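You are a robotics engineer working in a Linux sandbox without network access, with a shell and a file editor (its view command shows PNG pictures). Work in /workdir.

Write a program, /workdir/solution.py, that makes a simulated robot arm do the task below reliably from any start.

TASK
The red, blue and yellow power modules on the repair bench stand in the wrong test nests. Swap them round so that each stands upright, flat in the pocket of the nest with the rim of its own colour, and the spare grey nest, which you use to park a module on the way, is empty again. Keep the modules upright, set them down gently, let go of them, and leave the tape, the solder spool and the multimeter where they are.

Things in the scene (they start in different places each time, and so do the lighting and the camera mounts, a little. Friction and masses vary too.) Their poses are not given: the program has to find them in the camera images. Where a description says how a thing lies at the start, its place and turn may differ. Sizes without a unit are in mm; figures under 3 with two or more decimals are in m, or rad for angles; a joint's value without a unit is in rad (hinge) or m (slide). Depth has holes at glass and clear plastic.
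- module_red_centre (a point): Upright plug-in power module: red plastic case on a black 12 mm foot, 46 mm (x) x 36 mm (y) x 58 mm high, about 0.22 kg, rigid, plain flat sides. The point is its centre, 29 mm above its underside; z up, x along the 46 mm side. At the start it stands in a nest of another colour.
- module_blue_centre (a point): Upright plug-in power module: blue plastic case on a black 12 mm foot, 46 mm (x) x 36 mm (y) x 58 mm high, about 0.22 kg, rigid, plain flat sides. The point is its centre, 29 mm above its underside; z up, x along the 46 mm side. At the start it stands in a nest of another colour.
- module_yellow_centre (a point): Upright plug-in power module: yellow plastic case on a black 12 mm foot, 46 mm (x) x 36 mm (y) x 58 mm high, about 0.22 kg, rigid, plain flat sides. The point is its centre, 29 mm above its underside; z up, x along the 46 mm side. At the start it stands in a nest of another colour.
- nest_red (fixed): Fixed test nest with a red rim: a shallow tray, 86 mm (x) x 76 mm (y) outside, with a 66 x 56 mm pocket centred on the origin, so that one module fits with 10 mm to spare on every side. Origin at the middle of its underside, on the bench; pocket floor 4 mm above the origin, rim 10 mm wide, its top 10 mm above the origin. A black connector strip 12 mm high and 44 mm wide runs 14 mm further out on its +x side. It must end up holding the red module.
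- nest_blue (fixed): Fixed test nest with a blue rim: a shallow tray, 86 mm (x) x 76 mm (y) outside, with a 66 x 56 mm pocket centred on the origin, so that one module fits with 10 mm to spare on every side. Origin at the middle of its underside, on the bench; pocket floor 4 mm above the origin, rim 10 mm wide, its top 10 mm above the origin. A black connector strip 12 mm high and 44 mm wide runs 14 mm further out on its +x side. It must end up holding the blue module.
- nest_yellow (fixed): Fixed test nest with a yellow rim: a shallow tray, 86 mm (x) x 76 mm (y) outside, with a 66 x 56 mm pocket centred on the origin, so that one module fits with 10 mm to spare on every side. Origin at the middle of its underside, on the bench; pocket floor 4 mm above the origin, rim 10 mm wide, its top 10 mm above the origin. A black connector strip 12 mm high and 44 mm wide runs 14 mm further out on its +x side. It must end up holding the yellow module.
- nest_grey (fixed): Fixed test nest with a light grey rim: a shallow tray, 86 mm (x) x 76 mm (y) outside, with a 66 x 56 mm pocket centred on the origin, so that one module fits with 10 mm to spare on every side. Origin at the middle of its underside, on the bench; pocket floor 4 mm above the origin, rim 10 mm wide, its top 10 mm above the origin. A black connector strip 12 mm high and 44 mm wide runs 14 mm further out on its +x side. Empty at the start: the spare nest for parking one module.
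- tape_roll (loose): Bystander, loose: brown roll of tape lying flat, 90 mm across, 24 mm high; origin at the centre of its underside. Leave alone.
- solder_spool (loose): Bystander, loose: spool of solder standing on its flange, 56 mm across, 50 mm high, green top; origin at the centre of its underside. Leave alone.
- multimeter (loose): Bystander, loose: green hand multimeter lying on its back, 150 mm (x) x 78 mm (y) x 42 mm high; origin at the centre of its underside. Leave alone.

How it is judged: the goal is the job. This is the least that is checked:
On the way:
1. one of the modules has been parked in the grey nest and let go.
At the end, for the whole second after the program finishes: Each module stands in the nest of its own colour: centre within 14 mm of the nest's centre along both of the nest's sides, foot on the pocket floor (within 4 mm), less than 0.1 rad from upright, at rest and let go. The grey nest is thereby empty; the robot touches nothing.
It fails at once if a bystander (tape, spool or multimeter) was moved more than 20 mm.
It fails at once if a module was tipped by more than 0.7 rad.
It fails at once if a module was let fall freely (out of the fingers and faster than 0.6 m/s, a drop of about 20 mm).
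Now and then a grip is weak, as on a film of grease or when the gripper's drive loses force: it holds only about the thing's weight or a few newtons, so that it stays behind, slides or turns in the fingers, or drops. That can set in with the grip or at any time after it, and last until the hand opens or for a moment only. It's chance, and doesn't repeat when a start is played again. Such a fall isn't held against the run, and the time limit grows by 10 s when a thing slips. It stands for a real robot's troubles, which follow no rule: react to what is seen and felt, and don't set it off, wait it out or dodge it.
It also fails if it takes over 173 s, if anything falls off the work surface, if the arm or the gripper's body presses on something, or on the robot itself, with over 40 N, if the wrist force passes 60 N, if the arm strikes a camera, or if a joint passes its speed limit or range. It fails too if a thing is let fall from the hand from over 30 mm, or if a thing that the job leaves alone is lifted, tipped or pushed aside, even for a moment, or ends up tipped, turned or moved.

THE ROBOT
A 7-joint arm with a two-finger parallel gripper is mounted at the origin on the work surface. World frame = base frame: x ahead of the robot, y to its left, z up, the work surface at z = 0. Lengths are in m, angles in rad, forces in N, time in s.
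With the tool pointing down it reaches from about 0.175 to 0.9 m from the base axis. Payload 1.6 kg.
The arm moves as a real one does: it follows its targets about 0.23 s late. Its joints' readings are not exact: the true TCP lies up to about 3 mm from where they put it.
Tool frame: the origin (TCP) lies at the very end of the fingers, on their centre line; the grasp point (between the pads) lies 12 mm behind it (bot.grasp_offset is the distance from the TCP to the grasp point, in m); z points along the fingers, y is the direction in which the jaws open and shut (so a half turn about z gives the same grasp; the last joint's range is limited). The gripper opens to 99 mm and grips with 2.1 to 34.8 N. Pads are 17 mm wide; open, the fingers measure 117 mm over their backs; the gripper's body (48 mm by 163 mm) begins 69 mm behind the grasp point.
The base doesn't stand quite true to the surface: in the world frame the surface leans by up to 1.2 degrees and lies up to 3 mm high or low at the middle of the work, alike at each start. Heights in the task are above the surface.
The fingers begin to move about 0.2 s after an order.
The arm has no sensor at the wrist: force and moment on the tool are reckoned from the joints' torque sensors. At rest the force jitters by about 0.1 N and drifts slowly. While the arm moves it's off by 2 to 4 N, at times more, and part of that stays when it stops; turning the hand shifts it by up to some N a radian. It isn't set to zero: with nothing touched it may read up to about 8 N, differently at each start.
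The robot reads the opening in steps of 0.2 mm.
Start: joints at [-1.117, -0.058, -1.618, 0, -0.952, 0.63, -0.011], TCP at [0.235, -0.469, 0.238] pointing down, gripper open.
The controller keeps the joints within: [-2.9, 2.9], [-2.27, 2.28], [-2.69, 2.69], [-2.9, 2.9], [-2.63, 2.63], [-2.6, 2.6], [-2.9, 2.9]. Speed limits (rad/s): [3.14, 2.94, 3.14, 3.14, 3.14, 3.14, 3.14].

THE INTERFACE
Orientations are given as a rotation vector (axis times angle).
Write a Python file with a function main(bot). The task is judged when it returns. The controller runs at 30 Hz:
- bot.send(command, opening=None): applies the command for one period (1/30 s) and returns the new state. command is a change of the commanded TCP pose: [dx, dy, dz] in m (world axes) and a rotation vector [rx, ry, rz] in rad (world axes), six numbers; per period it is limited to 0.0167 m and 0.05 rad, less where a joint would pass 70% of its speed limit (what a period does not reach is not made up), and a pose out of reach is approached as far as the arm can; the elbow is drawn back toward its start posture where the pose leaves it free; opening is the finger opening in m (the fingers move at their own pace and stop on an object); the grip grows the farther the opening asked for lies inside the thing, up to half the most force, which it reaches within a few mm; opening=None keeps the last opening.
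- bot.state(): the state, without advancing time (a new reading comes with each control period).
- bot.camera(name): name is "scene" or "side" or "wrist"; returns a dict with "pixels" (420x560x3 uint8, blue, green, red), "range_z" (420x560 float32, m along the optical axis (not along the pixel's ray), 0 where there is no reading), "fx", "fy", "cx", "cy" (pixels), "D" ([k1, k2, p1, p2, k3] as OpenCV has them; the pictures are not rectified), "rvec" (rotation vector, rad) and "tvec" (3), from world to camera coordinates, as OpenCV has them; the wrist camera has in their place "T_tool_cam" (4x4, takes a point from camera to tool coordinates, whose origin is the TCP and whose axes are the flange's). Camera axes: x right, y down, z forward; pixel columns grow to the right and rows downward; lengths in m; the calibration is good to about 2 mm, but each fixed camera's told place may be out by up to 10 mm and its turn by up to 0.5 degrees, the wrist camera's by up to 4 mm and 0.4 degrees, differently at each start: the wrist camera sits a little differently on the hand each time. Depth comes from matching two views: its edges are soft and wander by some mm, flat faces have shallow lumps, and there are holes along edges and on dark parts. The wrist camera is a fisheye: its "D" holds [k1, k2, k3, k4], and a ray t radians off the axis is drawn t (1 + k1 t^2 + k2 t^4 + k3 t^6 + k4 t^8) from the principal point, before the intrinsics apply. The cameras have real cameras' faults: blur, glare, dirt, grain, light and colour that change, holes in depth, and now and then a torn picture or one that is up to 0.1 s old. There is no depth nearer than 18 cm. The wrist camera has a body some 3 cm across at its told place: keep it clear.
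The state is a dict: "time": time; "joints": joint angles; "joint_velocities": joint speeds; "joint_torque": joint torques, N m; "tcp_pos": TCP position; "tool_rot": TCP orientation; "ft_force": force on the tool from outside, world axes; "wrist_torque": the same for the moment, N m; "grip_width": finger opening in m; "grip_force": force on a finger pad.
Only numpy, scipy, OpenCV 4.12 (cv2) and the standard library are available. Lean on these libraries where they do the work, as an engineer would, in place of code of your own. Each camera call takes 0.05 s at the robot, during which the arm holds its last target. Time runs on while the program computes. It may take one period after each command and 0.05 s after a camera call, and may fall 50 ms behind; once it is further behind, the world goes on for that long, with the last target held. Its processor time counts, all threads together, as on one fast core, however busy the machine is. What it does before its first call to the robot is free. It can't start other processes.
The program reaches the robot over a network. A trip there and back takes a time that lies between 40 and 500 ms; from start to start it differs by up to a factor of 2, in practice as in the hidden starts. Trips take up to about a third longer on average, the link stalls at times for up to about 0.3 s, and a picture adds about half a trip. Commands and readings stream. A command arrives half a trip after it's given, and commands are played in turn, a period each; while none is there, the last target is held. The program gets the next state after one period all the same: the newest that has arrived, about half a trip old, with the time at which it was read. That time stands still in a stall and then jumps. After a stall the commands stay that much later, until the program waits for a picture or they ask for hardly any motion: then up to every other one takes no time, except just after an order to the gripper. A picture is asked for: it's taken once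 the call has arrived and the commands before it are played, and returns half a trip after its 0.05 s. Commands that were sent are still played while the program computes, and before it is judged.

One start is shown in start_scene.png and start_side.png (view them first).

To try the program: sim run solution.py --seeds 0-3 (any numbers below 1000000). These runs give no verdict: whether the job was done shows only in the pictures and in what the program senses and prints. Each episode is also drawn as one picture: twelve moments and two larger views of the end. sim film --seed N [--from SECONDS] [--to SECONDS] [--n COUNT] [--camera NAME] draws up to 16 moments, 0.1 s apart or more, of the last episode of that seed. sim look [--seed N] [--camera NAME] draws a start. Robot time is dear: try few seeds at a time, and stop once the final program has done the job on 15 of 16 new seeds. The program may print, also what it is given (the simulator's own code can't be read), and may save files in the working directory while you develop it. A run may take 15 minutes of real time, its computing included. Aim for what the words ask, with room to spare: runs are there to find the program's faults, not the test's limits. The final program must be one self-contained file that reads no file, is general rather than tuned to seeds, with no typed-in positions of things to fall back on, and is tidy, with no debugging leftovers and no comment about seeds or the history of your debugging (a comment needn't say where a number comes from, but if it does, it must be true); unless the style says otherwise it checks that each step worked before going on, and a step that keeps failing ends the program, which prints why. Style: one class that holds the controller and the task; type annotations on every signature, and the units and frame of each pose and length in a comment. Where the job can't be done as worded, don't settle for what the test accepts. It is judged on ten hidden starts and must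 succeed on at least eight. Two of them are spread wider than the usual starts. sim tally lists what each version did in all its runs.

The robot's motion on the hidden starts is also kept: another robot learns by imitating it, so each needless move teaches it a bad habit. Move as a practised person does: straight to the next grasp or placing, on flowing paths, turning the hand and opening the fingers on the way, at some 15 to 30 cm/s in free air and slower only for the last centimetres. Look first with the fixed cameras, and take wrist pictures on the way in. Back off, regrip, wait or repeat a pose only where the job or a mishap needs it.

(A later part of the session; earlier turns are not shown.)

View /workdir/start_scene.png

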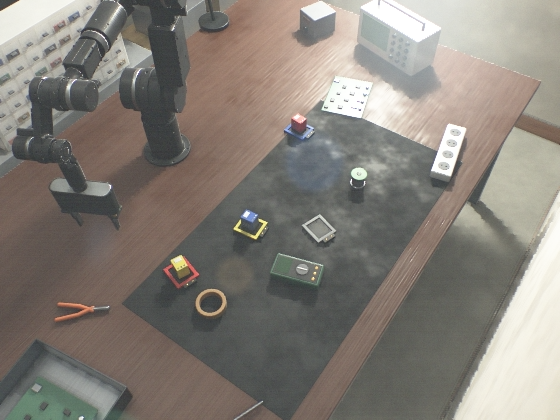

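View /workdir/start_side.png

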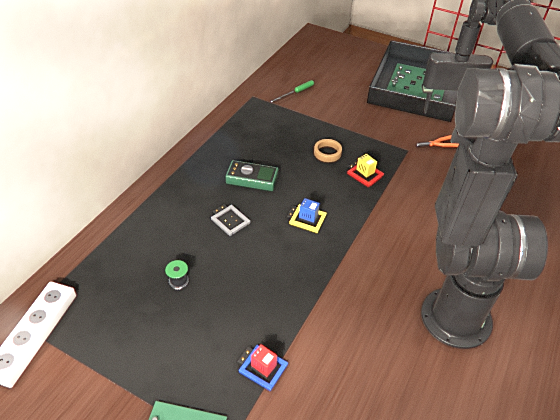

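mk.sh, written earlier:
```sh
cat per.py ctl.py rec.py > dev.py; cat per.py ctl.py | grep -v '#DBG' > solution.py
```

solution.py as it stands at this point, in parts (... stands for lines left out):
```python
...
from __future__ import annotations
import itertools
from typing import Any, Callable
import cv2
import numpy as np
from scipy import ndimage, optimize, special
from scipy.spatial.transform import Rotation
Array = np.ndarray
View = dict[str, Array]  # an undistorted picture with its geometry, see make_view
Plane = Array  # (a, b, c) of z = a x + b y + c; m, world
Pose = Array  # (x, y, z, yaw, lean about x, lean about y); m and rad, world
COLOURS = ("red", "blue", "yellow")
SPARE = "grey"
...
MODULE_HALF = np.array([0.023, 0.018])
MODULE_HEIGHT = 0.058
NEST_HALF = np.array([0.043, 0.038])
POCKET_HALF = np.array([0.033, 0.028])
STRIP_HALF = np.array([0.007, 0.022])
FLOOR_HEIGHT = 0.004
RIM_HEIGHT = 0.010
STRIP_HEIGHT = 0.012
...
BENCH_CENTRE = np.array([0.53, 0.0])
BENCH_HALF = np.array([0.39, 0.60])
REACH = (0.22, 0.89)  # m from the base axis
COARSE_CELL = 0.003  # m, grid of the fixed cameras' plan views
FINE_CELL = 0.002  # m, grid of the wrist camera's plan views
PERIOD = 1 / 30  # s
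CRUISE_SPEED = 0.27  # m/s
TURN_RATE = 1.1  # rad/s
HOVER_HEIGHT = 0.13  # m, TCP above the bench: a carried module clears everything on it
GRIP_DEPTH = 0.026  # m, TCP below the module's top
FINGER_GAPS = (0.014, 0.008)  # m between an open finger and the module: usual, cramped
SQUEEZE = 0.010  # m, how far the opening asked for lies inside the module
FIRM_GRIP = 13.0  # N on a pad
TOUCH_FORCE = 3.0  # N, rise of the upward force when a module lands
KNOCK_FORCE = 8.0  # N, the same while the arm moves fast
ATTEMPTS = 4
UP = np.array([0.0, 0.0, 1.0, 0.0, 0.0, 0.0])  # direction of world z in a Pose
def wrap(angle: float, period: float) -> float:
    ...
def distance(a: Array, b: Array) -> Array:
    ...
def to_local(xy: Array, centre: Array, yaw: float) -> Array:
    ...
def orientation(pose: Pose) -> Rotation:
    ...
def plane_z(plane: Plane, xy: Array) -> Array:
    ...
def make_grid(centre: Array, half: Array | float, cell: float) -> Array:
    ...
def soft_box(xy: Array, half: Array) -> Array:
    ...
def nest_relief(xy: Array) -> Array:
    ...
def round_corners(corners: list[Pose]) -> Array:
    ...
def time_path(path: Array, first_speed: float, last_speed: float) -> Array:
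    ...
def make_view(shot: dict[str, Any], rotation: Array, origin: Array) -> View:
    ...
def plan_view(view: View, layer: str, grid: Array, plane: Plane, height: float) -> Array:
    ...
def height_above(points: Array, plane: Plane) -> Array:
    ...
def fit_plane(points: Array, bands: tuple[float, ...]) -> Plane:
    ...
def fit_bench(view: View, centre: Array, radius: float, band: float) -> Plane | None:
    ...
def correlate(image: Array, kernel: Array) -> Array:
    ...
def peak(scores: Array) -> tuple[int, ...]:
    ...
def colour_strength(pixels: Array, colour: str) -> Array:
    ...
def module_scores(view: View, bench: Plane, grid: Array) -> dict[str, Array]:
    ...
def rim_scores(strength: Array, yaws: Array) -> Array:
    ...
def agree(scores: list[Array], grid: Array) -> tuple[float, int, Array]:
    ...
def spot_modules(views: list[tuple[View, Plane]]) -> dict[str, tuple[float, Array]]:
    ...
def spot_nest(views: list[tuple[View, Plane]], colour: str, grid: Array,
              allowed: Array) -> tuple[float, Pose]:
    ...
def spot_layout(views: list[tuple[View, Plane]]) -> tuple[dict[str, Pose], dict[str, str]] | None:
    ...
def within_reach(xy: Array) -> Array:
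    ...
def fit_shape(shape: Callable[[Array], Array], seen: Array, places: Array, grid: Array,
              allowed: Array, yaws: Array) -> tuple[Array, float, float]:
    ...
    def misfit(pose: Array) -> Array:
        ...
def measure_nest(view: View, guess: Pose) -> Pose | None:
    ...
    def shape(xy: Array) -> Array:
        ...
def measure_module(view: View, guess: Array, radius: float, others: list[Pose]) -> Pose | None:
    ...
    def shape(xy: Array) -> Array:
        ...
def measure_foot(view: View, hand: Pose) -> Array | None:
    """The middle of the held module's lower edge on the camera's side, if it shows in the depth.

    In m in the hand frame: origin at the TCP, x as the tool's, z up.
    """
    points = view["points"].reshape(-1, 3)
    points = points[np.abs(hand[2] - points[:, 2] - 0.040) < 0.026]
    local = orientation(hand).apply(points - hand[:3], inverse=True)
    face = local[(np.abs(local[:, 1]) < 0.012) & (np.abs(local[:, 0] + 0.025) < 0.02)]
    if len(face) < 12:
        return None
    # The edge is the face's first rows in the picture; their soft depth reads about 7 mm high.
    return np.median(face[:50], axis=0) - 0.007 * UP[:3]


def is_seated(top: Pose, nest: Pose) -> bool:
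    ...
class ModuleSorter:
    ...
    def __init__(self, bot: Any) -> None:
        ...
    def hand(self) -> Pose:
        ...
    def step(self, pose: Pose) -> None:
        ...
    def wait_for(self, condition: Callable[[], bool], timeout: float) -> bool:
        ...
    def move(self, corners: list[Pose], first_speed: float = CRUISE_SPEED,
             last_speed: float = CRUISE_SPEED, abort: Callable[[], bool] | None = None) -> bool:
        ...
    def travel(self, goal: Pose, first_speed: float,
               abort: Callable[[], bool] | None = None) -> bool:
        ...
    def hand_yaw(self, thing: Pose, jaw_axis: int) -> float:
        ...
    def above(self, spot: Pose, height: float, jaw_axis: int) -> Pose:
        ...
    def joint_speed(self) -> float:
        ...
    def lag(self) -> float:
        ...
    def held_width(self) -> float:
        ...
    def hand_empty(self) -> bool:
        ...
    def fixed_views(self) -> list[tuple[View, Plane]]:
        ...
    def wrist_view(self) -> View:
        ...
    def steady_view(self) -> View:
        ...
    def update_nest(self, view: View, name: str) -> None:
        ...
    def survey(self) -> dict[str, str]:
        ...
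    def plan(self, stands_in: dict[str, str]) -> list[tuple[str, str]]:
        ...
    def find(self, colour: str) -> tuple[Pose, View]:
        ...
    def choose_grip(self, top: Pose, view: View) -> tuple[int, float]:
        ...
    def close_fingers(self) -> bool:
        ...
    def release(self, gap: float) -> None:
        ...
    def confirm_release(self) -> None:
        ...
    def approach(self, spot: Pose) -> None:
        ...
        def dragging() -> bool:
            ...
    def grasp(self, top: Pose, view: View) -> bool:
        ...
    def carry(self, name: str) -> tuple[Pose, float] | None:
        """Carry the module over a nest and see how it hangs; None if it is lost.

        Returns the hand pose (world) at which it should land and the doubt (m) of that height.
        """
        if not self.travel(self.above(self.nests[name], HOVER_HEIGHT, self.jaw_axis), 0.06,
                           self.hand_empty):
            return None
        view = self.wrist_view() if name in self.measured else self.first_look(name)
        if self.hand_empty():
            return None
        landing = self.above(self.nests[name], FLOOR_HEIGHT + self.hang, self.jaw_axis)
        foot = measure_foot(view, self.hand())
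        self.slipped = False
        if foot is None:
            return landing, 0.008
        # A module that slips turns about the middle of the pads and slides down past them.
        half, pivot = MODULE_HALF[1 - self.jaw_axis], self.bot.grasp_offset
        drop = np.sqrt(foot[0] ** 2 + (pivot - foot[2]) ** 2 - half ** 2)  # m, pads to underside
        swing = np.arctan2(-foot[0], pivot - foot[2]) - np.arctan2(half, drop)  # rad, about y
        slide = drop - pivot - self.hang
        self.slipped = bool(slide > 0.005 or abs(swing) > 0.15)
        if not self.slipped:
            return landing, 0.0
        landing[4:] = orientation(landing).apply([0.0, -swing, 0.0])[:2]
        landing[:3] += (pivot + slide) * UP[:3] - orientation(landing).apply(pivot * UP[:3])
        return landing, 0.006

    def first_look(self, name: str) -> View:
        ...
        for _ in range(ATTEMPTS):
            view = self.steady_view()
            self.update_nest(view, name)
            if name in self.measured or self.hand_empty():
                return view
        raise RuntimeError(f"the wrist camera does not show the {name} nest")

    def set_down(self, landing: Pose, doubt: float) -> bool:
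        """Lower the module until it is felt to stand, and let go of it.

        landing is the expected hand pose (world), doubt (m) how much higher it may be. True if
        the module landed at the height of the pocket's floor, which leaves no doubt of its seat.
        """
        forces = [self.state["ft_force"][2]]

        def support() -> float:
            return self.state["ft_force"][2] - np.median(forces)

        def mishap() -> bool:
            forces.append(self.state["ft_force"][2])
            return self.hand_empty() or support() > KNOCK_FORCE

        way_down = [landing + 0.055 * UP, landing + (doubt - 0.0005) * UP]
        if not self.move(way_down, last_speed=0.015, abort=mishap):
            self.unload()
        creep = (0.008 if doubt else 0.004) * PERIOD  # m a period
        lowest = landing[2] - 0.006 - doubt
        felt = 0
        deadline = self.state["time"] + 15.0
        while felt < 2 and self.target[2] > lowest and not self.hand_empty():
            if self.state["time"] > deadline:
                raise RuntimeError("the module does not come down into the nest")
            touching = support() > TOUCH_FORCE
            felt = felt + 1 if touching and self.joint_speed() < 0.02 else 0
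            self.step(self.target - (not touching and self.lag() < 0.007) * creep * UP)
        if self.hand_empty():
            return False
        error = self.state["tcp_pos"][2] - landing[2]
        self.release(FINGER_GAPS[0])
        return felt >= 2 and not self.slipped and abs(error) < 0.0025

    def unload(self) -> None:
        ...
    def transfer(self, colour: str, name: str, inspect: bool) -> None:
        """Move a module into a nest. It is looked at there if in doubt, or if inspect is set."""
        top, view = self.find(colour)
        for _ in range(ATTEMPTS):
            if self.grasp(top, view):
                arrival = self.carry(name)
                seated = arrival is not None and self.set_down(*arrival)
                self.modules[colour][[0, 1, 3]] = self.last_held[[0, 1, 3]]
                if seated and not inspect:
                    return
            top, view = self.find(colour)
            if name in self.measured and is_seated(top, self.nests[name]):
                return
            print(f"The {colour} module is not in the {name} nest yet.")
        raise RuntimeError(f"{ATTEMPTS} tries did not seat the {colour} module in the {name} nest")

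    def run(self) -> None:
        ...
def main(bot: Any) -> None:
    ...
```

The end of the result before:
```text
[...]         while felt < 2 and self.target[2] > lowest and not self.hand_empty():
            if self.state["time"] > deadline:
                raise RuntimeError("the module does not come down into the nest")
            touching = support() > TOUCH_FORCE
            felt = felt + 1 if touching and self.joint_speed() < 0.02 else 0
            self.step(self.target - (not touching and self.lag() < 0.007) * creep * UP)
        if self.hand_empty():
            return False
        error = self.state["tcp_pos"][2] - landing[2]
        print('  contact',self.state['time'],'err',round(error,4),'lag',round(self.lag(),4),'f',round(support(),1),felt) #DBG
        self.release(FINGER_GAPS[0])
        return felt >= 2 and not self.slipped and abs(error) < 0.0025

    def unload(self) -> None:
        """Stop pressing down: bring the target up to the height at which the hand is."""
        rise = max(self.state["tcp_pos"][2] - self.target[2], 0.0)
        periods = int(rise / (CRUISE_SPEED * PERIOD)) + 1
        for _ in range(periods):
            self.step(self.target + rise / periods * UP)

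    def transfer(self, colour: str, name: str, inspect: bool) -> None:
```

```bash
cd /workdir; python3 - <<'E'
def sub(f,pairs):
    s=open(f).read()
    for a,b in pairs:
        assert s.count(a)==1,a
        s=s.replace(a,b)
    open(f,'w').write(s)
sub('per.py',[
('len(face) < 12','len(face) < 24'),
('''    # The edge is the face's first rows in the picture; their soft depth reads about 7 mm high.
    return np.median(face[:50], axis=0) - 0.007 * UP[:3]
''','''    # The edge is the face's first rows in the picture. Those of their pixels that are not blurred
    # with the background read about 7 mm above it.
    edge = face[:50]
    return np.append(np.median(edge[:, :2], axis=0), np.percentile(edge[:, 2], 75) - 0.007)
''')])
sub('ctl.py',[
('''        self.slipped = bool(slide > 0.005 or abs(swing) > 0.15)
        if not self.slipped:
            return landing, 0.0
        landing[4:] = orientation(landing).apply([0.0, -swing, 0.0])[:2]
''','''        turned = abs(swing) > 0.15
        self.slipped = bool(turned or slide > 0.003)
        if not self.slipped:
            return landing, 0.0
        print(f"The module has moved in the fingers: {1000 * slide:.0f} mm, {swing:.2f} rad.")
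        if turned:
            landing[4:] = orientation(landing).apply([0.0, -swing, 0.0])[:2]
'''),
('def set_down(self, landing: Pose, doubt: float)','def set_down(self, name: str, landing: Pose, doubt: float)'),
('"""Lower the module until','"""Lower the module into a nest until'),
('lowest = landing[2] - 0.006 - doubt','lowest = self.nests[name][2] + FLOOR_HEIGHT + self.hang - 0.010  # m, world z'),
('self.set_down(*arrival)','self.set_down(name, *arrival)'),
('''        self.release(FINGER_GAPS[0])
''','''        print(f"Set down in the {name} nest, {1000 * error:+.1f} mm from the expected height"
              + ("." if felt >= 2 else ", without feeling it land."))
        self.release(FINGER_GAPS[0])
'''),
])
E
sh mk.sh; awk 'length>100{print FILENAME": "FNR}' solution.py; grep -n -i -e dbg -e seed solution.py; python3 -m py_compile solution.py; sed -n '/^class/,$p' solution.py; sim run solution.py --seeds 100-107
```

```text
class ModuleSorter:
    """Drives the arm and does the swap. A step that keeps failing raises RuntimeError.

    A hand pose is the TCP's place, the yaw of the tool's x axis, and the lean of the fingers
    from straight down.
    """

    def __init__(self, bot: Any) -> None:
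        self.bot = bot
        self.state: dict[str, Any] = bot.state()
        self.target: Pose = self.hand()  # the commanded hand pose, world
        self.opening: float | None = None  # m, commanded
        self.nests: dict[str, Pose] = {}  # each nest's origin, world
        self.measured: set[str] = set()  # the nests that the wrist camera has measured
        self.modules: dict[str, Pose] = {}  # the spot on the bench below each module, world
        self.jaw_axis = 1  # the axis of the held module along which the jaws shut
        self.hang = 0.0  # m, from the TCP down to the held module's underside
        self.slipped = False  # whether the held module was seen to have moved in the fingers
        self.last_held: Pose = self.hand()  # where the pads last felt a module, world

    # ---- motion

    def hand(self) -> Pose:
        """The hand's pose (world) as last read."""
        x_axis, _, z_axis = Rotation.from_rotvec(self.state["tool_rot"]).as_matrix().T
        yaw = np.arctan2(x_axis[1], x_axis[0]) % (2 * np.pi)
        return np.array([*self.state["tcp_pos"], yaw, z_axis[1], -z_axis[0]])

    def step(self, pose: Pose) -> None:
        """Command a hand pose (world) for one period."""
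        turn = (orientation(pose) * orientation(self.target).inv()).as_rotvec()
        self.state = self.bot.send([*(pose - self.target)[:3], *turn], self.opening)
        self.target = pose.copy()
        if self.state["grip_force"] > 0.3:
            self.last_held = self.hand()

    def wait_for(self, condition: Callable[[], bool], timeout: float) -> bool:
        """Hold the target until a condition is met or the timeout (s) has passed."""
        deadline = self.state["time"] + timeout
        while not condition() and self.state["time"] < deadline:
            self.step(self.target)
        return condition()

    def move(self, corners: list[Pose], first_speed: float = CRUISE_SPEED,
             last_speed: float = CRUISE_SPEED, abort: Callable[[], bool] | None = None) -> bool:
        """Sweep past hand poses (world) to the last one; speeds in m/s. False if aborted."""
        for pose in time_path(round_corners([self.target, *corners]), first_speed, last_speed):
            stride = pose - self.target
            self.step(pose)
            if abort is not None and abort():
                stride[2] = max(stride[2], 0.0)  # brake softly, but go no lower
                for share in (0.75, 0.5, 0.25):
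                    self.step(self.target + share * stride)
                return False
        return True

    def travel(self, goal: Pose, first_speed: float,
               abort: Callable[[], bool] | None = None) -> bool:
        """Go to a hovering hand pose (world), in an arc if the hand is low; speed in m/s."""
        if self.target[2] > goal[2] - 0.02:
            return self.move([goal], abort=abort)
        risen = np.array([*self.target[:2], goal[2], self.target[3], 0.0, 0.0])
        return self.move([risen, goal], first_speed, abort=abort)

    def hand_yaw(self, thing: Pose, jaw_axis: int) -> float:
        """The yaw (rad, world) that puts the jaws along an axis of a thing.

        Of the two, it takes the smaller turn unless that brings the last joint near its limit.
        """
        neutral = np.arctan2(thing[1], thing[0]) + np.pi
        nearest = neutral + wrap(thing[3] + (1 - jaw_axis) * np.pi / 2 - neutral, np.pi)
        return min((nearest - np.pi, nearest, nearest + np.pi),
                   key=lambda yaw: abs(yaw - self.target[3]) + 2 * abs(yaw - neutral))

    def above(self, spot: Pose, height: float, jaw_axis: int) -> Pose:
        """The upright hand pose (world) at a height (m) over a spot on the bench."""
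        return np.array([*spot[:2], spot[2] + height, self.hand_yaw(spot, jaw_axis), 0.0, 0.0])

    # ---- senses

    def joint_speed(self) -> float:
        """Speed of the fastest joint, rad/s."""
        return float(np.abs(self.state["joint_velocities"]).max())

    def lag(self) -> float:
        """Distance (m) of the TCP from its target."""
        return float(np.linalg.norm(self.state["tcp_pos"] - self.target[:3]))

    def held_width(self) -> float:
        """Width (m) of the module between the jaws."""
        return 2 * MODULE_HALF[self.jaw_axis]

    def hand_empty(self) -> bool:
        """Whether the fingers have shut further than the module would let them."""
        return self.state["grip_width"] < self.held_width() - 0.004

    def fixed_views(self) -> list[tuple[View, Plane]]:
        """A picture from each fixed camera, with the bench as that camera sees it."""
        views = []
        for name in ("side", "scene"):
            shot = self.bot.camera(name)
            rotation = Rotation.from_rotvec(shot["rvec"]).as_matrix().T
            view = make_view(shot, rotation, -rotation @ shot["tvec"])
            bench = fit_bench(view, BENCH_CENTRE, 0.45, 0.008)
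            if bench is not None:
                views.append((view, bench))
        self.state = self.bot.state()
        if not views:
            raise RuntimeError("neither fixed camera shows the bench")
        return views

    def wrist_view(self) -> View:
        """A wrist picture, placed in the world by the reading that follows it."""
        shot = self.bot.camera("wrist")
        self.state = self.bot.state()
        tool = Rotation.from_rotvec(self.state["tool_rot"]).as_matrix()
        mount = shot["T_tool_cam"]
        return make_view(shot, tool @ mount[:3, :3], self.state["tcp_pos"] + tool @ mount[:3, 3])

    def steady_view(self) -> View:
        """A wrist picture taken as the arm comes to rest, good for measuring in the world."""
        self.wait_for(lambda: self.lag() < 0.007, 1.2)
        view = self.wrist_view()
        if self.joint_speed() > 0.05:
            view = self.wrist_view()
        if self.joint_speed() < 0.01 and self.lag() > 0.003:
            self.target[:3] = self.state["tcp_pos"]  # the robot cut some commands short
        return view

    def update_nest(self, view: View, name: str) -> None:
        """Measure a nest in a wrist picture, if it shows."""
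        pose = measure_nest(view, self.nests[name])
        if pose is None:
            return
        if not self.measured:  # the fixed cameras' error is much the same all over the bench
            error = pose[:3] - self.nests[name][:3]
            for rough in (*self.nests.values(), *self.modules.values()):
                rough[:3] += error
        self.nests[name] = pose
        self.measured.add(name)

    # ---- steps

    def survey(self) -> dict[str, str]:
        """Find everything with the fixed cameras. Returns the nest each module stands in."""
        for _ in range(ATTEMPTS):
            layout = spot_layout(self.fixed_views())
            if layout is not None:
                self.nests, stands_in = layout
                self.modules = {name: self.nests[nest].copy() for name, nest in stands_in.items()}
                return stands_in
        raise RuntimeError("the fixed cameras do not show three modules and four nests")

    def plan(self, stands_in: dict[str, str]) -> list[tuple[str, str]]:
        """The four (module, nest) transfers, in the order that makes the shortest way."""
        options = []
        for first in COLOURS:
            second = stands_in[first]
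            third = stands_in[second]
            visits = (second, SPARE, third, second, first, third, SPARE, first)
            way = np.array([self.target, *(self.nests[name] for name in visits)])
            options.append((distance(way[1:], way[:-1]).sum(),
                            [(first, SPARE), (second, second), (third, third), (first, first)]))
        return min(options)[1]

    def find(self, colour: str) -> tuple[Pose, View]:
        """Bring the open hand over a module and measure its top face (world)."""
        spot = self.modules[colour]
        others = [pose for name, pose in self.modules.items() if name != colour]
        for attempt in range(ATTEMPTS):
            if attempt >= 2:
                spot[:2] = spot_modules(self.fixed_views())[colour][1]
            if attempt != 1:
                self.approach(spot)
            view = self.steady_view()
            for name, nest in self.nests.items():
                if distance(nest, spot) < 0.05:
                    self.update_nest(view, name)
            for radius in (0.05, 0.12):
                top = measure_module(view, spot[:2], radius, others)
                if top is not None:
                    spot[[0, 1, 3]] = top[[0, 1, 3]]
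                    return top, view
        raise RuntimeError(f"the {colour} module is not to be seen standing upright")

    def choose_grip(self, top: Pose, view: View) -> tuple[int, float]:
        """The jaw axis and finger gap (m) for a top face (world): clear of things, little turn."""
        points = view["points"][::2, ::2].reshape(-1, 3)
        points = points[distance(points, top) < 0.08]
        local = orientation(top).apply(points - top[:3], inverse=True)
        high = np.abs(local[local[:, 2] > -GRIP_DEPTH - 0.005, :2])
        options = []
        for axis, gap in itertools.product((1, 0), FINGER_GAPS):
            beyond = high[:, axis] - MODULE_HALF[axis]  # m from the face that is gripped
            in_way = np.sum((high[:, 1 - axis] < 0.015) & (beyond > 0.008) & (beyond < gap + 0.014))
            turn = abs(self.hand_yaw(top, axis) - self.target[3])
            cost = 0.2 * max(in_way - 8, 0) + turn + 0.8 * (axis == 0) - 100 * gap
            options.append((cost, axis, gap))
        return min(options)[1:]

    def close_fingers(self) -> bool:
        """Shut the fingers. True if they hold something of the module's width firmly."""
        self.opening = self.held_width() - SQUEEZE
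        return (self.wait_for(lambda: self.state["grip_width"] < self.held_width() + 0.002, 1.6)
                and self.wait_for(lambda: self.state["grip_force"] > FIRM_GRIP, 0.3)
                and not self.hand_empty())

    def release(self, gap: float) -> None:
        """Order the fingers open to a gap (m) from the module, a little ahead of the next move."""
        self.opening = self.held_width() + 2 * gap
        self.unload()
        for _ in range(4):
            self.step(self.target)

    def confirm_release(self) -> None:
        """Check that the fingers have opened and hold nothing."""
        if not self.wait_for(lambda: self.state["grip_width"] > self.held_width() + 0.003
                             and self.state["grip_force"] < 1.0, 3.0):
            raise RuntimeError("the fingers do not open")

    def approach(self, spot: Pose) -> None:
        """Take the open hand over a spot (world), checking as it rises that it has let go."""
        self.opening = 2 * (MODULE_HALF[1] + FINGER_GAPS[0])
        risen = self.state["tcp_pos"][2] + 0.004  # m, world z

        def dragging() -> bool:
            return self.state["tcp_pos"][2] > risen and self.state["grip_force"] > 1.0

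        while not self.travel(self.above(spot, HOVER_HEIGHT, 1), 0.08, dragging):
            self.confirm_release()
        self.confirm_release()

    def grasp(self, top: Pose, view: View) -> bool:
        """Come down on the module with this top face (world) and grip it."""
        self.jaw_axis, gap = self.choose_grip(top, view)
        self.opening = self.held_width() + 2 * gap
        grip = top.copy()
        grip[3] = self.hand_yaw(top, self.jaw_axis)
        if np.linalg.norm(top[4:]) < 0.05:
            grip[4:] = 0.0
        outward = np.pad(orientation(grip).apply(UP[:3]), (0, 3))
        self.move([grip + 0.035 * outward, grip - GRIP_DEPTH * outward], last_speed=0.04)
        for _ in range(2):
            if self.close_fingers():
                self.hang = MODULE_HEIGHT + (self.hand() - top) @ outward
                return True
            self.release(gap)
            self.confirm_release()
        return False

    def carry(self, name: str) -> tuple[Pose, float] | None:
        """Carry the module over a nest and see how it hangs; None if it is lost.

        Returns the hand pose (world) at which it should land and the doubt (m) of that height.
        """
        if not self.travel(self.above(self.nests[name], HOVER_HEIGHT, self.jaw_axis), 0.06,
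                           self.hand_empty):
            return None
        view = self.wrist_view() if name in self.measured else self.first_look(name)
        if self.hand_empty():
            return None
        landing = self.above(self.nests[name], FLOOR_HEIGHT + self.hang, self.jaw_axis)
        foot = measure_foot(view, self.hand())
        self.slipped = False
        if foot is None:
            return landing, 0.008
        # A module that slips turns about the middle of the pads and slides down past them.
        half, pivot = MODULE_HALF[1 - self.jaw_axis], self.bot.grasp_offset
        drop = np.sqrt(foot[0] ** 2 + (pivot - foot[2]) ** 2 - half ** 2)  # m, pads to underside
        swing = np.arctan2(-foot[0], pivot - foot[2]) - np.arctan2(half, drop)  # rad, about y
        slide = drop - pivot - self.hang
        turned = abs(swing) > 0.15
        self.slipped = bool(turned or slide > 0.003)
        if not self.slipped:
            return landing, 0.0
        print(f"The module has moved in the fingers: {1000 * slide:.0f} mm, {swing:.2f} rad.")
        if turned:
            landing[4:] = orientation(landing).apply([0.0, -swing, 0.0])[:2]
        landing[:3] += (pivot + slide) * UP[:3] - orientation(landing).apply(pivot * UP[:3])
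        return landing, 0.006

    def first_look(self, name: str) -> View:
        """Measure the nest below the hand, and return the picture."""
        for _ in range(ATTEMPTS):
            view = self.steady_view()
            self.update_nest(view, name)
            if name in self.measured or self.hand_empty():
                return view
        raise RuntimeError(f"the wrist camera does not show the {name} nest")

    def set_down(self, name: str, landing: Pose, doubt: float) -> bool:
        """Lower the module into a nest until it is felt to stand, and let go of it.

        landing is the expected hand pose (world), doubt (m) how much higher it may be. True if
        the module landed at the height of the pocket's floor, which leaves no doubt of its seat.
        """
        forces = [self.state["ft_force"][2]]

        def support() -> float:
            return self.state["ft_force"][2] - np.median(forces)

        def mishap() -> bool:
            forces.append(self.state["ft_force"][2])
            return self.hand_empty() or support() > KNOCK_FORCE

        way_down = [landing + 0.055 * UP, landing + (doubt - 0.0005) * UP]
        if not self.move(way_down, last_speed=0.015, abort=mishap):
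            self.unload()
        creep = (0.008 if doubt else 0.004) * PERIOD  # m a period
        lowest = self.nests[name][2] + FLOOR_HEIGHT + self.hang - 0.010  # m, world z
        felt = 0
        deadline = self.state["time"] + 15.0
        while felt < 2 and self.target[2] > lowest and not self.hand_empty():
            if self.state["time"] > deadline:
                raise RuntimeError("the module does not come down into the nest")
            touching = support() > TOUCH_FORCE
            felt = felt + 1 if touching and self.joint_speed() < 0.02 else 0
            self.step(self.target - (not touching and self.lag() < 0.007) * creep * UP)
        if self.hand_empty():
            return False
        error = self.state["tcp_pos"][2] - landing[2]
        print(f"Set down in the {name} nest, {1000 * error:+.1f} mm from the expected height"
              + ("." if felt >= 2 else ", without feeling it land."))
        self.release(FINGER_GAPS[0])
        return felt >= 2 and not self.slipped and abs(error) < 0.0025

    def unload(self) -> None:
        """Stop pressing down: bring the target up to the height at which the hand is."""
        rise = max(self.state["tcp_pos"][2] - self.target[2], 0.0)
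        periods = int(rise / (CRUISE_SPEED * PERIOD)) + 1
        for _ in range(periods):
            self.step(self.target + rise / periods * UP)

    def transfer(self, colour: str, name: str, inspect: bool) -> None:
        """Move a module into a nest. It is looked at there if in doubt, or if inspect is set."""
        top, view = self.find(colour)
        for _ in range(ATTEMPTS):
            if self.grasp(top, view):
                arrival = self.carry(name)
                seated = arrival is not None and self.set_down(name, *arrival)
                self.modules[colour][[0, 1, 3]] = self.last_held[[0, 1, 3]]
                if seated and not inspect:
                    return
            top, view = self.find(colour)
            if name in self.measured and is_seated(top, self.nests[name]):
                return
            print(f"The {colour} module is not in the {name} nest yet.")
        raise RuntimeError(f"{ATTEMPTS} tries did not seat the {colour} module in the {name} nest")

    def run(self) -> None:
        """Do the whole job."""
        transfers = self.plan(self.survey())
        for transfer in transfers:
            self.transfer(*transfer, inspect=transfer == transfers[-1])


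def main(bot: Any) -> None:
    """Entry point."""
    try:
        ModuleSorter(bot).run()
    except RuntimeError as failure:
        print(f"Stopped: {failure}.")
    else:
        print("Done: each module stands in the nest of its own colour.")
seed 100: ran (37.58 s, 0.92 s of it while the program computed)
  peaks (forces smoothed over 0.04 s; joint_speed as a share of its limit): {'wrist_N': 14.77, 'joint_speed': 0.45}
  printed:
    Set down in the grey nest, -1.3 mm from the expected height.
    Set down in the yellow nest, -1.0 mm from the expected height.
    Set down in the red nest, -0.0 mm from the expected height.
    Set down in the blue nest, -1.0 mm from the expected height.
    Done: each module stands in the nest of its own colour.
seed 101: ran (41.22 s, 0.92 s of it while the program computed)
  peaks (forces smoothed over 0.04 s; joint_speed as a share of its limit): {'wrist_N': 18.96, 'joint_speed': 0.26}
  printed:
    The red module is not in the grey nest yet.
    Set down in the grey nest, +0.3 mm from the expected height.
    Set down in the blue nest, -2.0 mm from the expected height.
    Set down in the yellow nest, -0.9 mm from the expected height.
    Set down in the red nest, -0.7 mm from the expected height.
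    Done: each module stands in the nest of its own colour.
seed 102: ran (36.25 s, 0.85 s of it while the program computed)
  peaks (forces smoothed over 0.04 s; joint_speed as a share of its limit): {'wrist_N': 11.83, 'joint_speed': 0.18}
  printed:
    Set down in the grey nest, -0.7 mm from the expected height.
    Set down in the yellow nest, -1.0 mm from the expected height.
    Set down in the red nest, -2.1 mm from the expected height.
    Set down in the blue nest, -0.8 mm from the expected height.
    Done: each module stands in the nest of its own colour.
seed 103: ran (41.58 s, 0.83 s of it while the program computed)
  peaks (forces smoothed over 0.04 s; joint_speed as a share of its limit): {'wrist_N': 26.31, 'joint_speed': 0.34}
  printed:
    Set down in the grey nest, -1.1 mm from the expected height.
    Set down in the blue nest, -0.8 mm from the expected height.
    Set down in the yellow nest, +0.4 mm from the expected height.
    Set down in the red nest, -1.6 mm from the expected height.
    Done: each module stands in the nest of its own colour.
seed 104: ran (37.57 s, 0.99 s of it while the program computed)
  peaks (forces smoothed over 0.04 s; joint_speed as a share of its limit): {'wrist_N': 20.37, 'joint_speed': 0.34}
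  printed:
    Set down in the grey nest, -0.9 mm from the expected height.
    Set down in the yellow nest, -1.6 mm from the expected height.
    Set down in the red nest, -0.4 mm from the expected height.
    Set down in the blue nest, -0.5 mm from the expected height.
    Done: each module stands in the nest of its own colour.
seed 105: ran (37.76 s, 0.97 s of it while the program computed)
  peaks (forces smoothed over 0.04 s; joint_speed as a share of its limit): {'wrist_N': 17.54, 'joint_speed': 0.21}
  printed:
    Set down in the grey nest, -1.6 mm from the expected height.
    Set down in the blue nest, -1.3 mm from the expected height.
    Set down in the yellow nest, -0.7 mm from the expected height.
    Set down in the red nest, -0.4 mm from the expected height.
    Done: each module stands in the nest of its own colour.
seed 106: ran (36.58 s, 0.95 s of it while the program computed)
  peaks (forces smoothed over 0.04 s; joint_speed as a share of its limit): {'wrist_N': 14.57, 'joint_speed': 0.31}
  printed:
    Set down in the grey nest, -0.6 mm from the expected height.
    Set down in the yellow nest, -0.5 mm from the expected height.
    Set down in the red nest, -0.1 mm from the expected height.
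    Set down in the blue nest, -0.7 mm from the expected height.
    Done: each module stands in the nest of its own colour.
seed 107: ran (36.71 s, 0.93 s of it while the program computed)
  peaks (forces smoothed over 0.04 s; joint_speed as a share of its limit): {'wrist_N': 14.08, 'joint_speed': 0.44}
  printed:
    Set down in the grey nest, -1.0 mm from the expected height.
    Set down in the blue nest, -0.9 mm from the expected height.
    Set down in the yellow nest, -0.8 mm from the expected height.
    Set down in the red nest, -0.8 mm from the expected height.
    Done: each module stands in the nest of its own colour.
seed 100 drawn, picture: /workdir/pics/film_48_100.png
seed 101 drawn, picture: /workdir/pics/film_48_101.png
seed 102 drawn, picture: /workdir/pics/film_48_102.png
seed 103 drawn, picture: /workdir/pics/film_48_103.png
seed 104 drawn, picture: /workdir/pics/film_48_104.png
seed 105 drawn, picture: /workdir/pics/film_48_105.png
seed 106 drawn, picture: /workdir/pics/film_48_106.png
seed 107 drawn, picture: /workdir/pics/film_48_107.png
8 run
```

```bash
cd /workdir; cat > t5.py <<'E'
import pickle,glob,numpy as np
m=[]
for f in glob.glob('data/r*.pkl'):
    l,_=pickle.load(open(f,'rb'));seg=[]
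    for (c0,_,_),(c,o,s) in zip(l,l[1:]):
        if o is not None and o<.03 and c[2]<c0[2]-1e-5 and np.hypot(*(c-c0)[:2])<.003 and s['tcp_pos'][2]>.055: seg.append(s['ft_force'][2])
        else:
            if len(seg)>15: m.append(max(x-np.median(seg[:i+1]) for i,x in enumerate(seg)))
            seg=[]
print(len(m),np.round(np.sort(m)[-6:],1))
E
python3 t5.py; sim run solution.py --seeds 108-115; sim tally
```

```text
59 [3.  3.  3.1 3.1 3.4 4.2]
seed 108: ran (38.81 s, 0.97 s of it while the program computed)
  peaks (forces smoothed over 0.04 s; joint_speed as a share of its limit): {'wrist_N': 15.83, 'joint_speed': 0.33}
  printed:
    Set down in the grey nest, -0.6 mm from the expected height.
    Set down in the blue nest, -0.6 mm from the expected height.
    Set down in the yellow nest, -0.8 mm from the expected height.
    Set down in the red nest, -0.8 mm from the expected height.
    Done: each module stands in the nest of its own colour.
seed 109: ran (35.44 s, 0.95 s of it while the program computed)
  peaks (forces smoothed over 0.04 s; joint_speed as a share of its limit): {'wrist_N': 12.04, 'joint_speed': 0.24}
  printed:
    Set down in the grey nest, +1.6 mm from the expected height.
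    Set down in the blue nest, -1.2 mm from the expected height.
    Set down in the yellow nest, -0.4 mm from the expected height.
    Set down in the red nest, -0.6 mm from the expected height.
    Done: each module stands in the nest of its own colour.
seed 110: ran (42.07 s, 1.05 s of it while the program computed)
  peaks (forces smoothed over 0.04 s; joint_speed as a share of its limit): {'wrist_N': 12.49, 'joint_speed': 0.26}
  printed:
    Set down in the grey nest, -0.7 mm from the expected height.
    Set down in the red nest, -2.2 mm from the expected height.
    The blue module is not in the blue nest yet.
    Set down in the blue nest, +0.4 mm from the expected height.
    Set down in the yellow nest, -1.2 mm from the expected height.
    Done: each module stands in the nest of its own colour.
seed 111: ran (39.79 s, 0.95 s of it while the program computed)
  peaks (forces smoothed over 0.04 s; joint_speed as a share of its limit): {'wrist_N': 22.96, 'joint_speed': 0.19}
  printed:
    Set down in the grey nest, +2.5 mm from the expected height.
    Set down in the yellow nest, -0.7 mm from the expected height.
    Set down in the red nest, -0.7 mm from the expected height.
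    Set down in the blue nest, -0.8 mm from the expected height.
    Done: each module stands in the nest of its own colour.
seed 112: ran (36.0 s, 0.91 s of it while the program computed)
  peaks (forces smoothed over 0.04 s; joint_speed as a share of its limit): {'wrist_N': 12.5, 'joint_speed': 0.47}
  printed:
    Set down in the grey nest, -1.4 mm from the expected height.
    Set down in the yellow nest, -1.0 mm from the expected height.
    Set down in the red nest, -1.2 mm from the expected height.
    Set down in the blue nest, -1.2 mm from the expected height.
    Done: each module stands in the nest of its own colour.
seed 113: ran (45.83 s, 1.1 s of it while the program computed)
  peaks (forces smoothed over 0.04 s; joint_speed as a share of its limit): {'wrist_N': 21.85, 'joint_speed': 0.34}
  printed:
    The yellow module is not in the grey nest yet.
    Set down in the grey nest, -1.0 mm from the expected height.
    The red module is not in the red nest yet.
    Set down in the red nest, -1.2 mm from the expected height.
    Set down in the blue nest, -1.0 mm from the expected height.
    Set down in the yellow nest, -1.4 mm from the expected height.
    Done: each module stands in the nest of its own colour.
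seed 114: ran (43.26 s, 0.98 s of it while the program computed)
  peaks (forces smoothed over 0.04 s; joint_speed as a share of its limit): {'wrist_N': 16.66, 'joint_speed': 0.31}
  printed:
    Set down in the grey nest, -1.2 mm from the expected height.
    The blue module is not in the blue nest yet.
    Set down in the blue nest, -0.2 mm from the expected height.
    Set down in the yellow nest, -0.1 mm from the expected height.
    Set down in the red nest, -1.5 mm from the expected height.
    Done: each module stands in the nest of its own colour.
seed 115: ran (39.58 s, 0.97 s of it while the program computed)
  peaks (forces smoothed over 0.04 s; joint_speed as a share of its limit): {'wrist_N': 28.6, 'joint_speed': 0.38}
  printed:
    Set down in the grey nest, +0.3 mm from the expected height.
    Set down in the red nest, -0.2 mm from the expected height.
    Set down in the blue nest, -0.6 mm from the expected height.
    Set down in the yellow nest, -0.8 mm from the expected height.
    Done: each module stands in the nest of its own colour.
seed 108 drawn, picture: /workdir/pics/film_56_108.png
seed 109 drawn, picture: /workdir/pics/film_56_109.png
seed 110 drawn, picture: /workdir/pics/film_56_110.png
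seed 111 drawn, picture: /workdir/pics/film_56_111.png
seed 112 drawn, picture: /workdir/pics/film_56_112.png
seed 113 drawn, picture: /workdir/pics/film_56_113.png
seed 114 drawn, picture: /workdir/pics/film_56_114.png
seed 115 drawn, picture: /workdir/pics/film_56_115.png
8 run
version 1, cap.py: 6 runs, on seeds 0-5; peak wrist force 0 N, highest fall 0 mm, largest shift of a thing to be left alone 0 mm
version 2, cap.py: 18 runs, on seeds 6-23; peak wrist force 0 N, highest fall 0 mm, largest shift of a thing to be left alone 0 mm
version 3, probe.py: 1 runs, on seeds 0; peak wrist force 0 N, highest fall 0 mm, largest shift of a thing to be left alone 0 mm
version 4, dev.py: 4 runs, on seeds 0-3; peak wrist force 34 N, highest fall 0 mm, largest shift of a thing to be left alone 0 mm
version 5, dev.py: 6 runs, on seeds 4-9; peak wrist force 17 N, highest fall 0 mm, largest shift of a thing to be left alone 0 mm
version 6, devi.py: 3 runs, on seeds 10-12; peak wrist force 17 N, highest fall 77 mm, largest shift of a thing to be left alone 0 mm
version 7, devi.py: 2 runs, on seeds 13-14; peak wrist force 26 N, highest fall 1 mm, largest shift of a thing to be left alone 0 mm
version 8, solution.py as it stands: 16 runs, on seeds 100-115; peak wrist force 29 N, highest fall 0 mm, largest shift of a thing to be left alone 0 mm
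```

```bash
cd /workdir; python3 -c "
import cv2,glob,numpy as np
ims=[cv2.imread(glob.glob(f'pics/film_*_{i}.png')[0])[675:,600:1080] for i in range(100,116)]
cv2.imwrite('a.png',np.vstack([np.hstack(ims[i:i+4]) for i in range(0,16,4)]))"
```

View /workdir/a.png

View /workdir/pics/film_56_113.png

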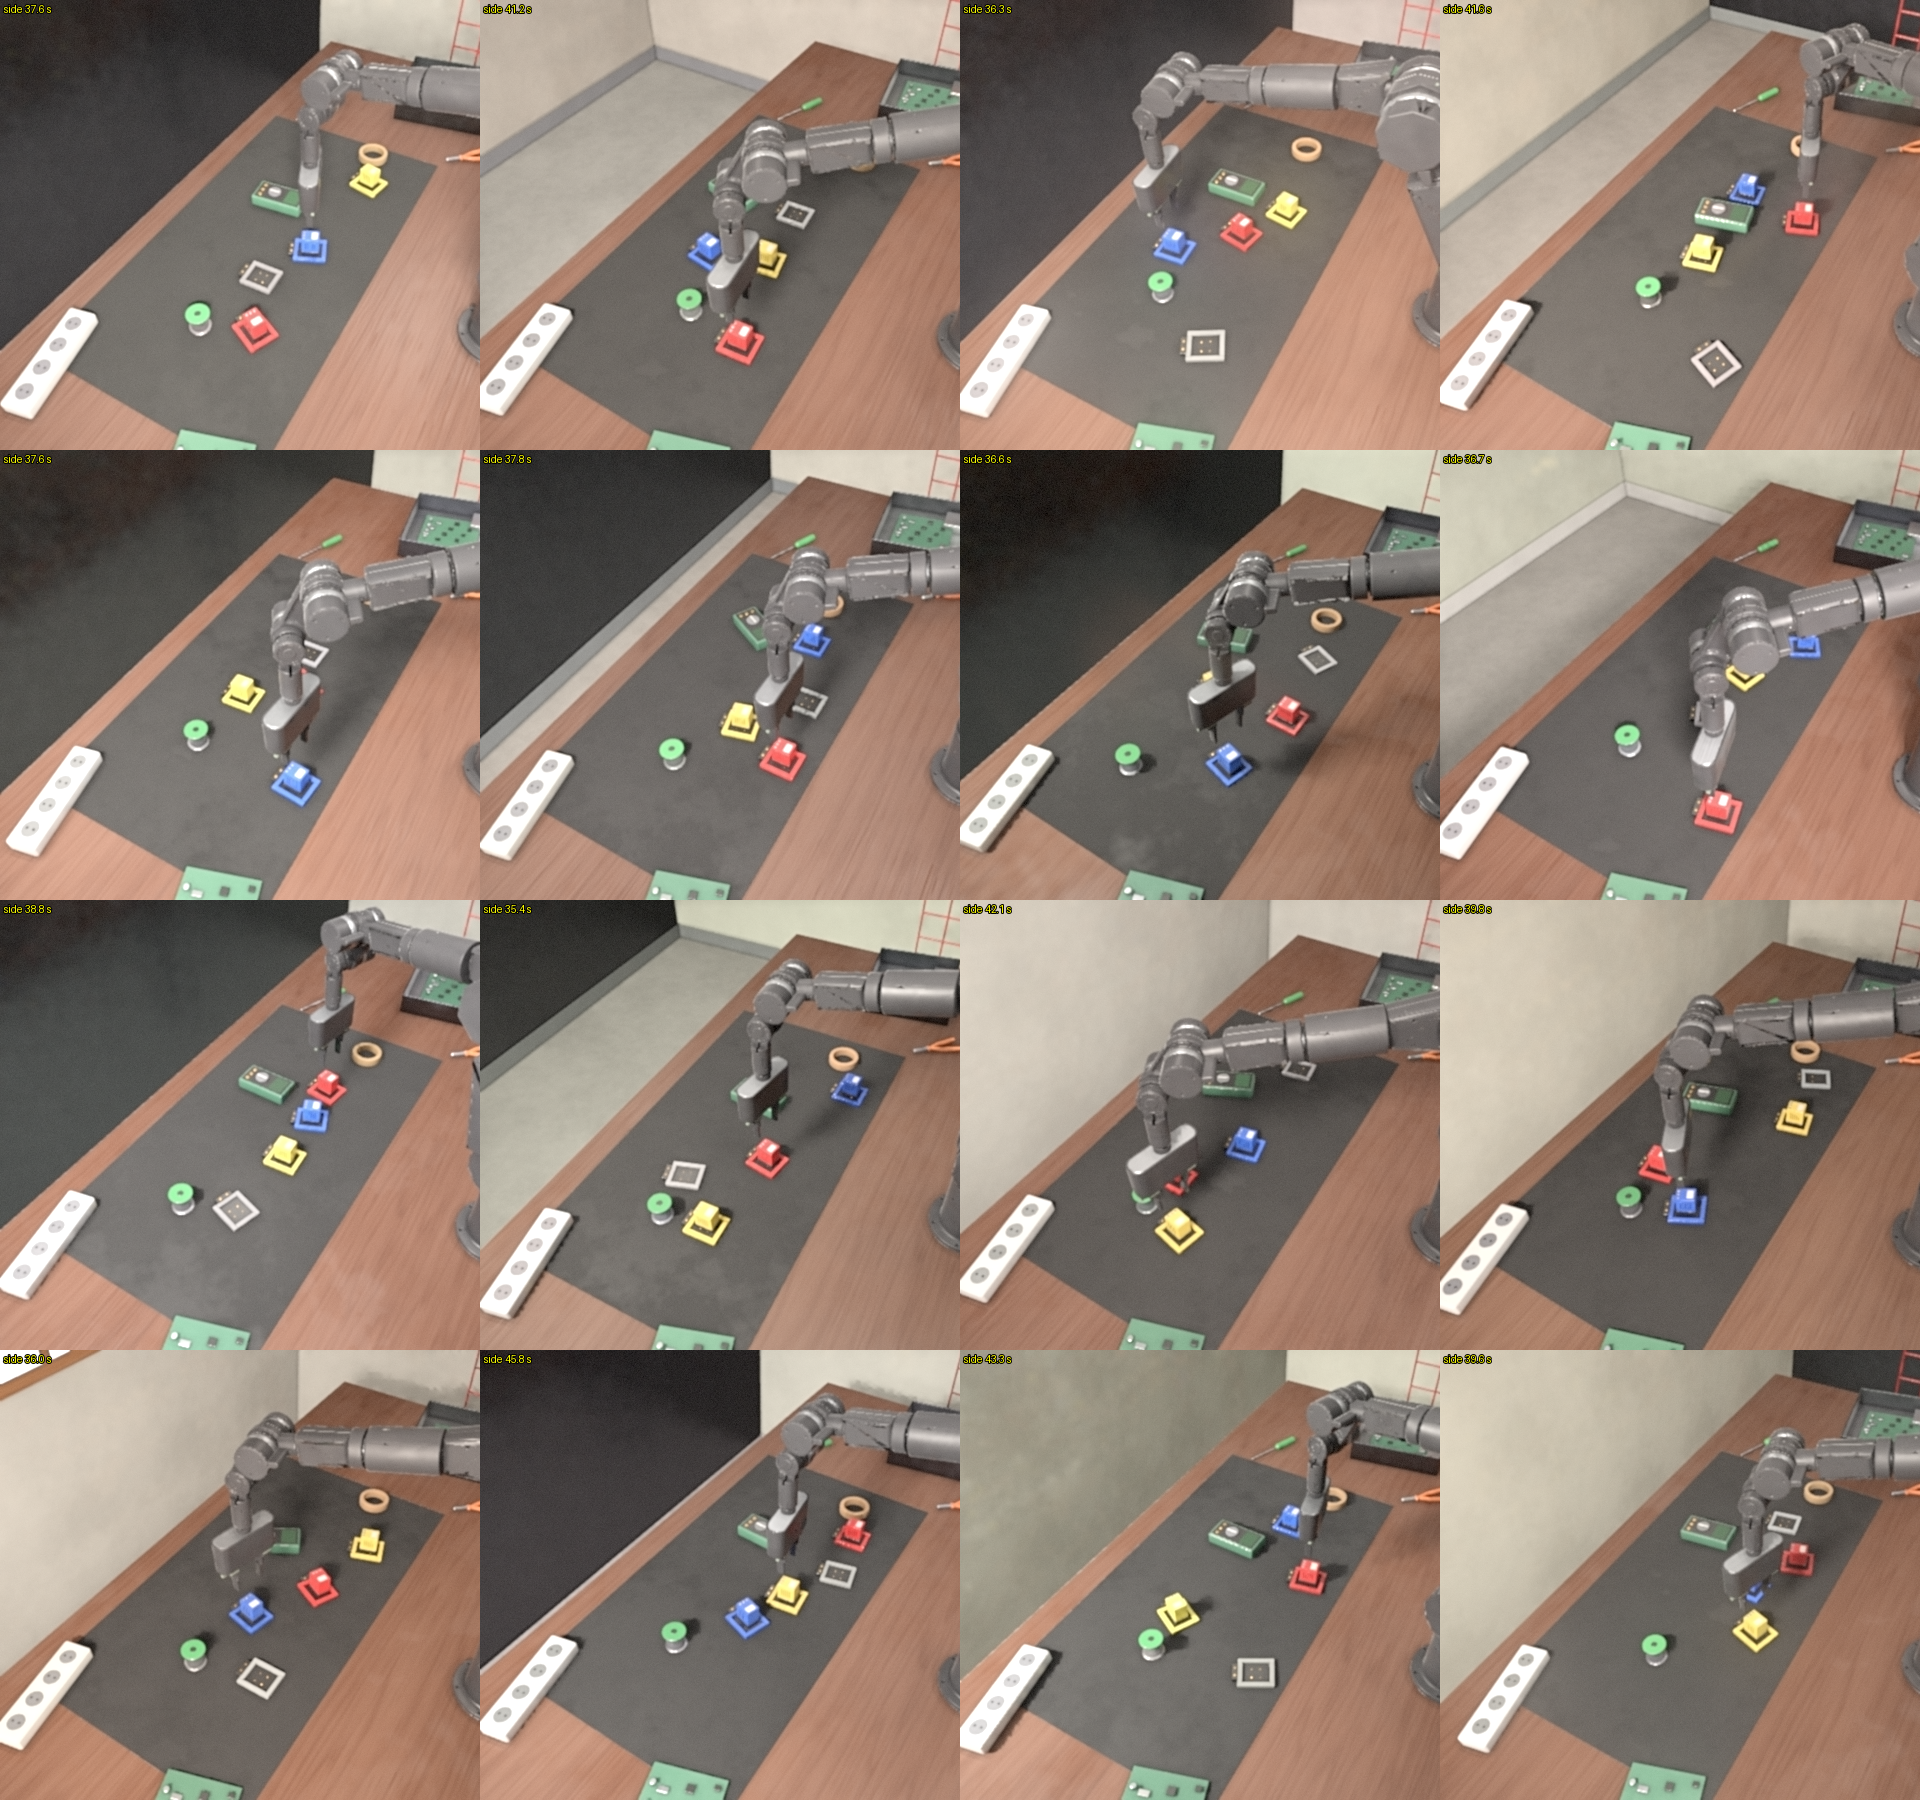

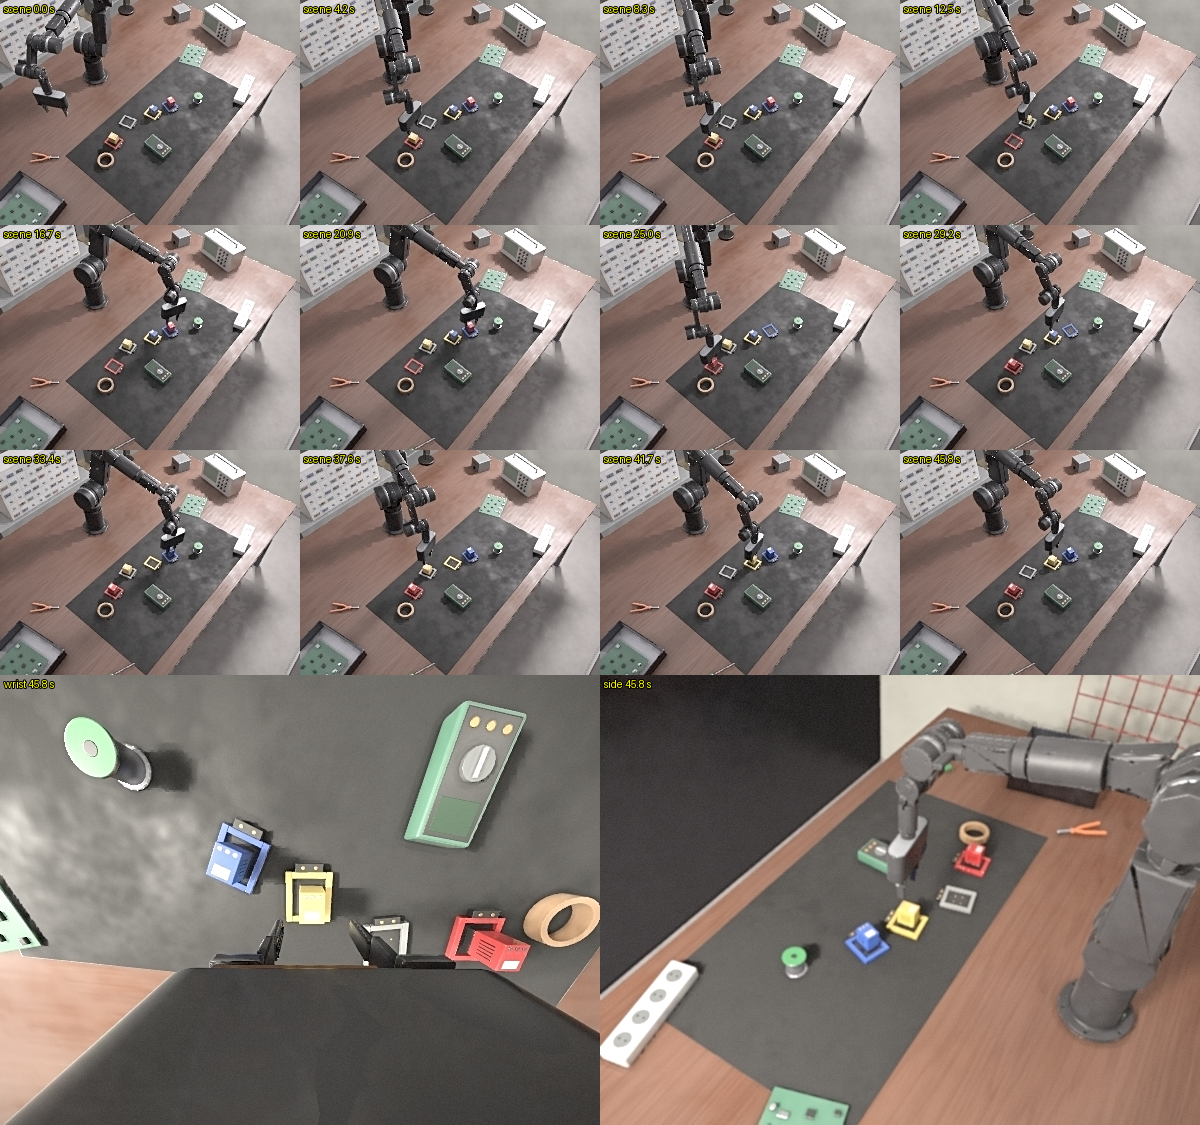

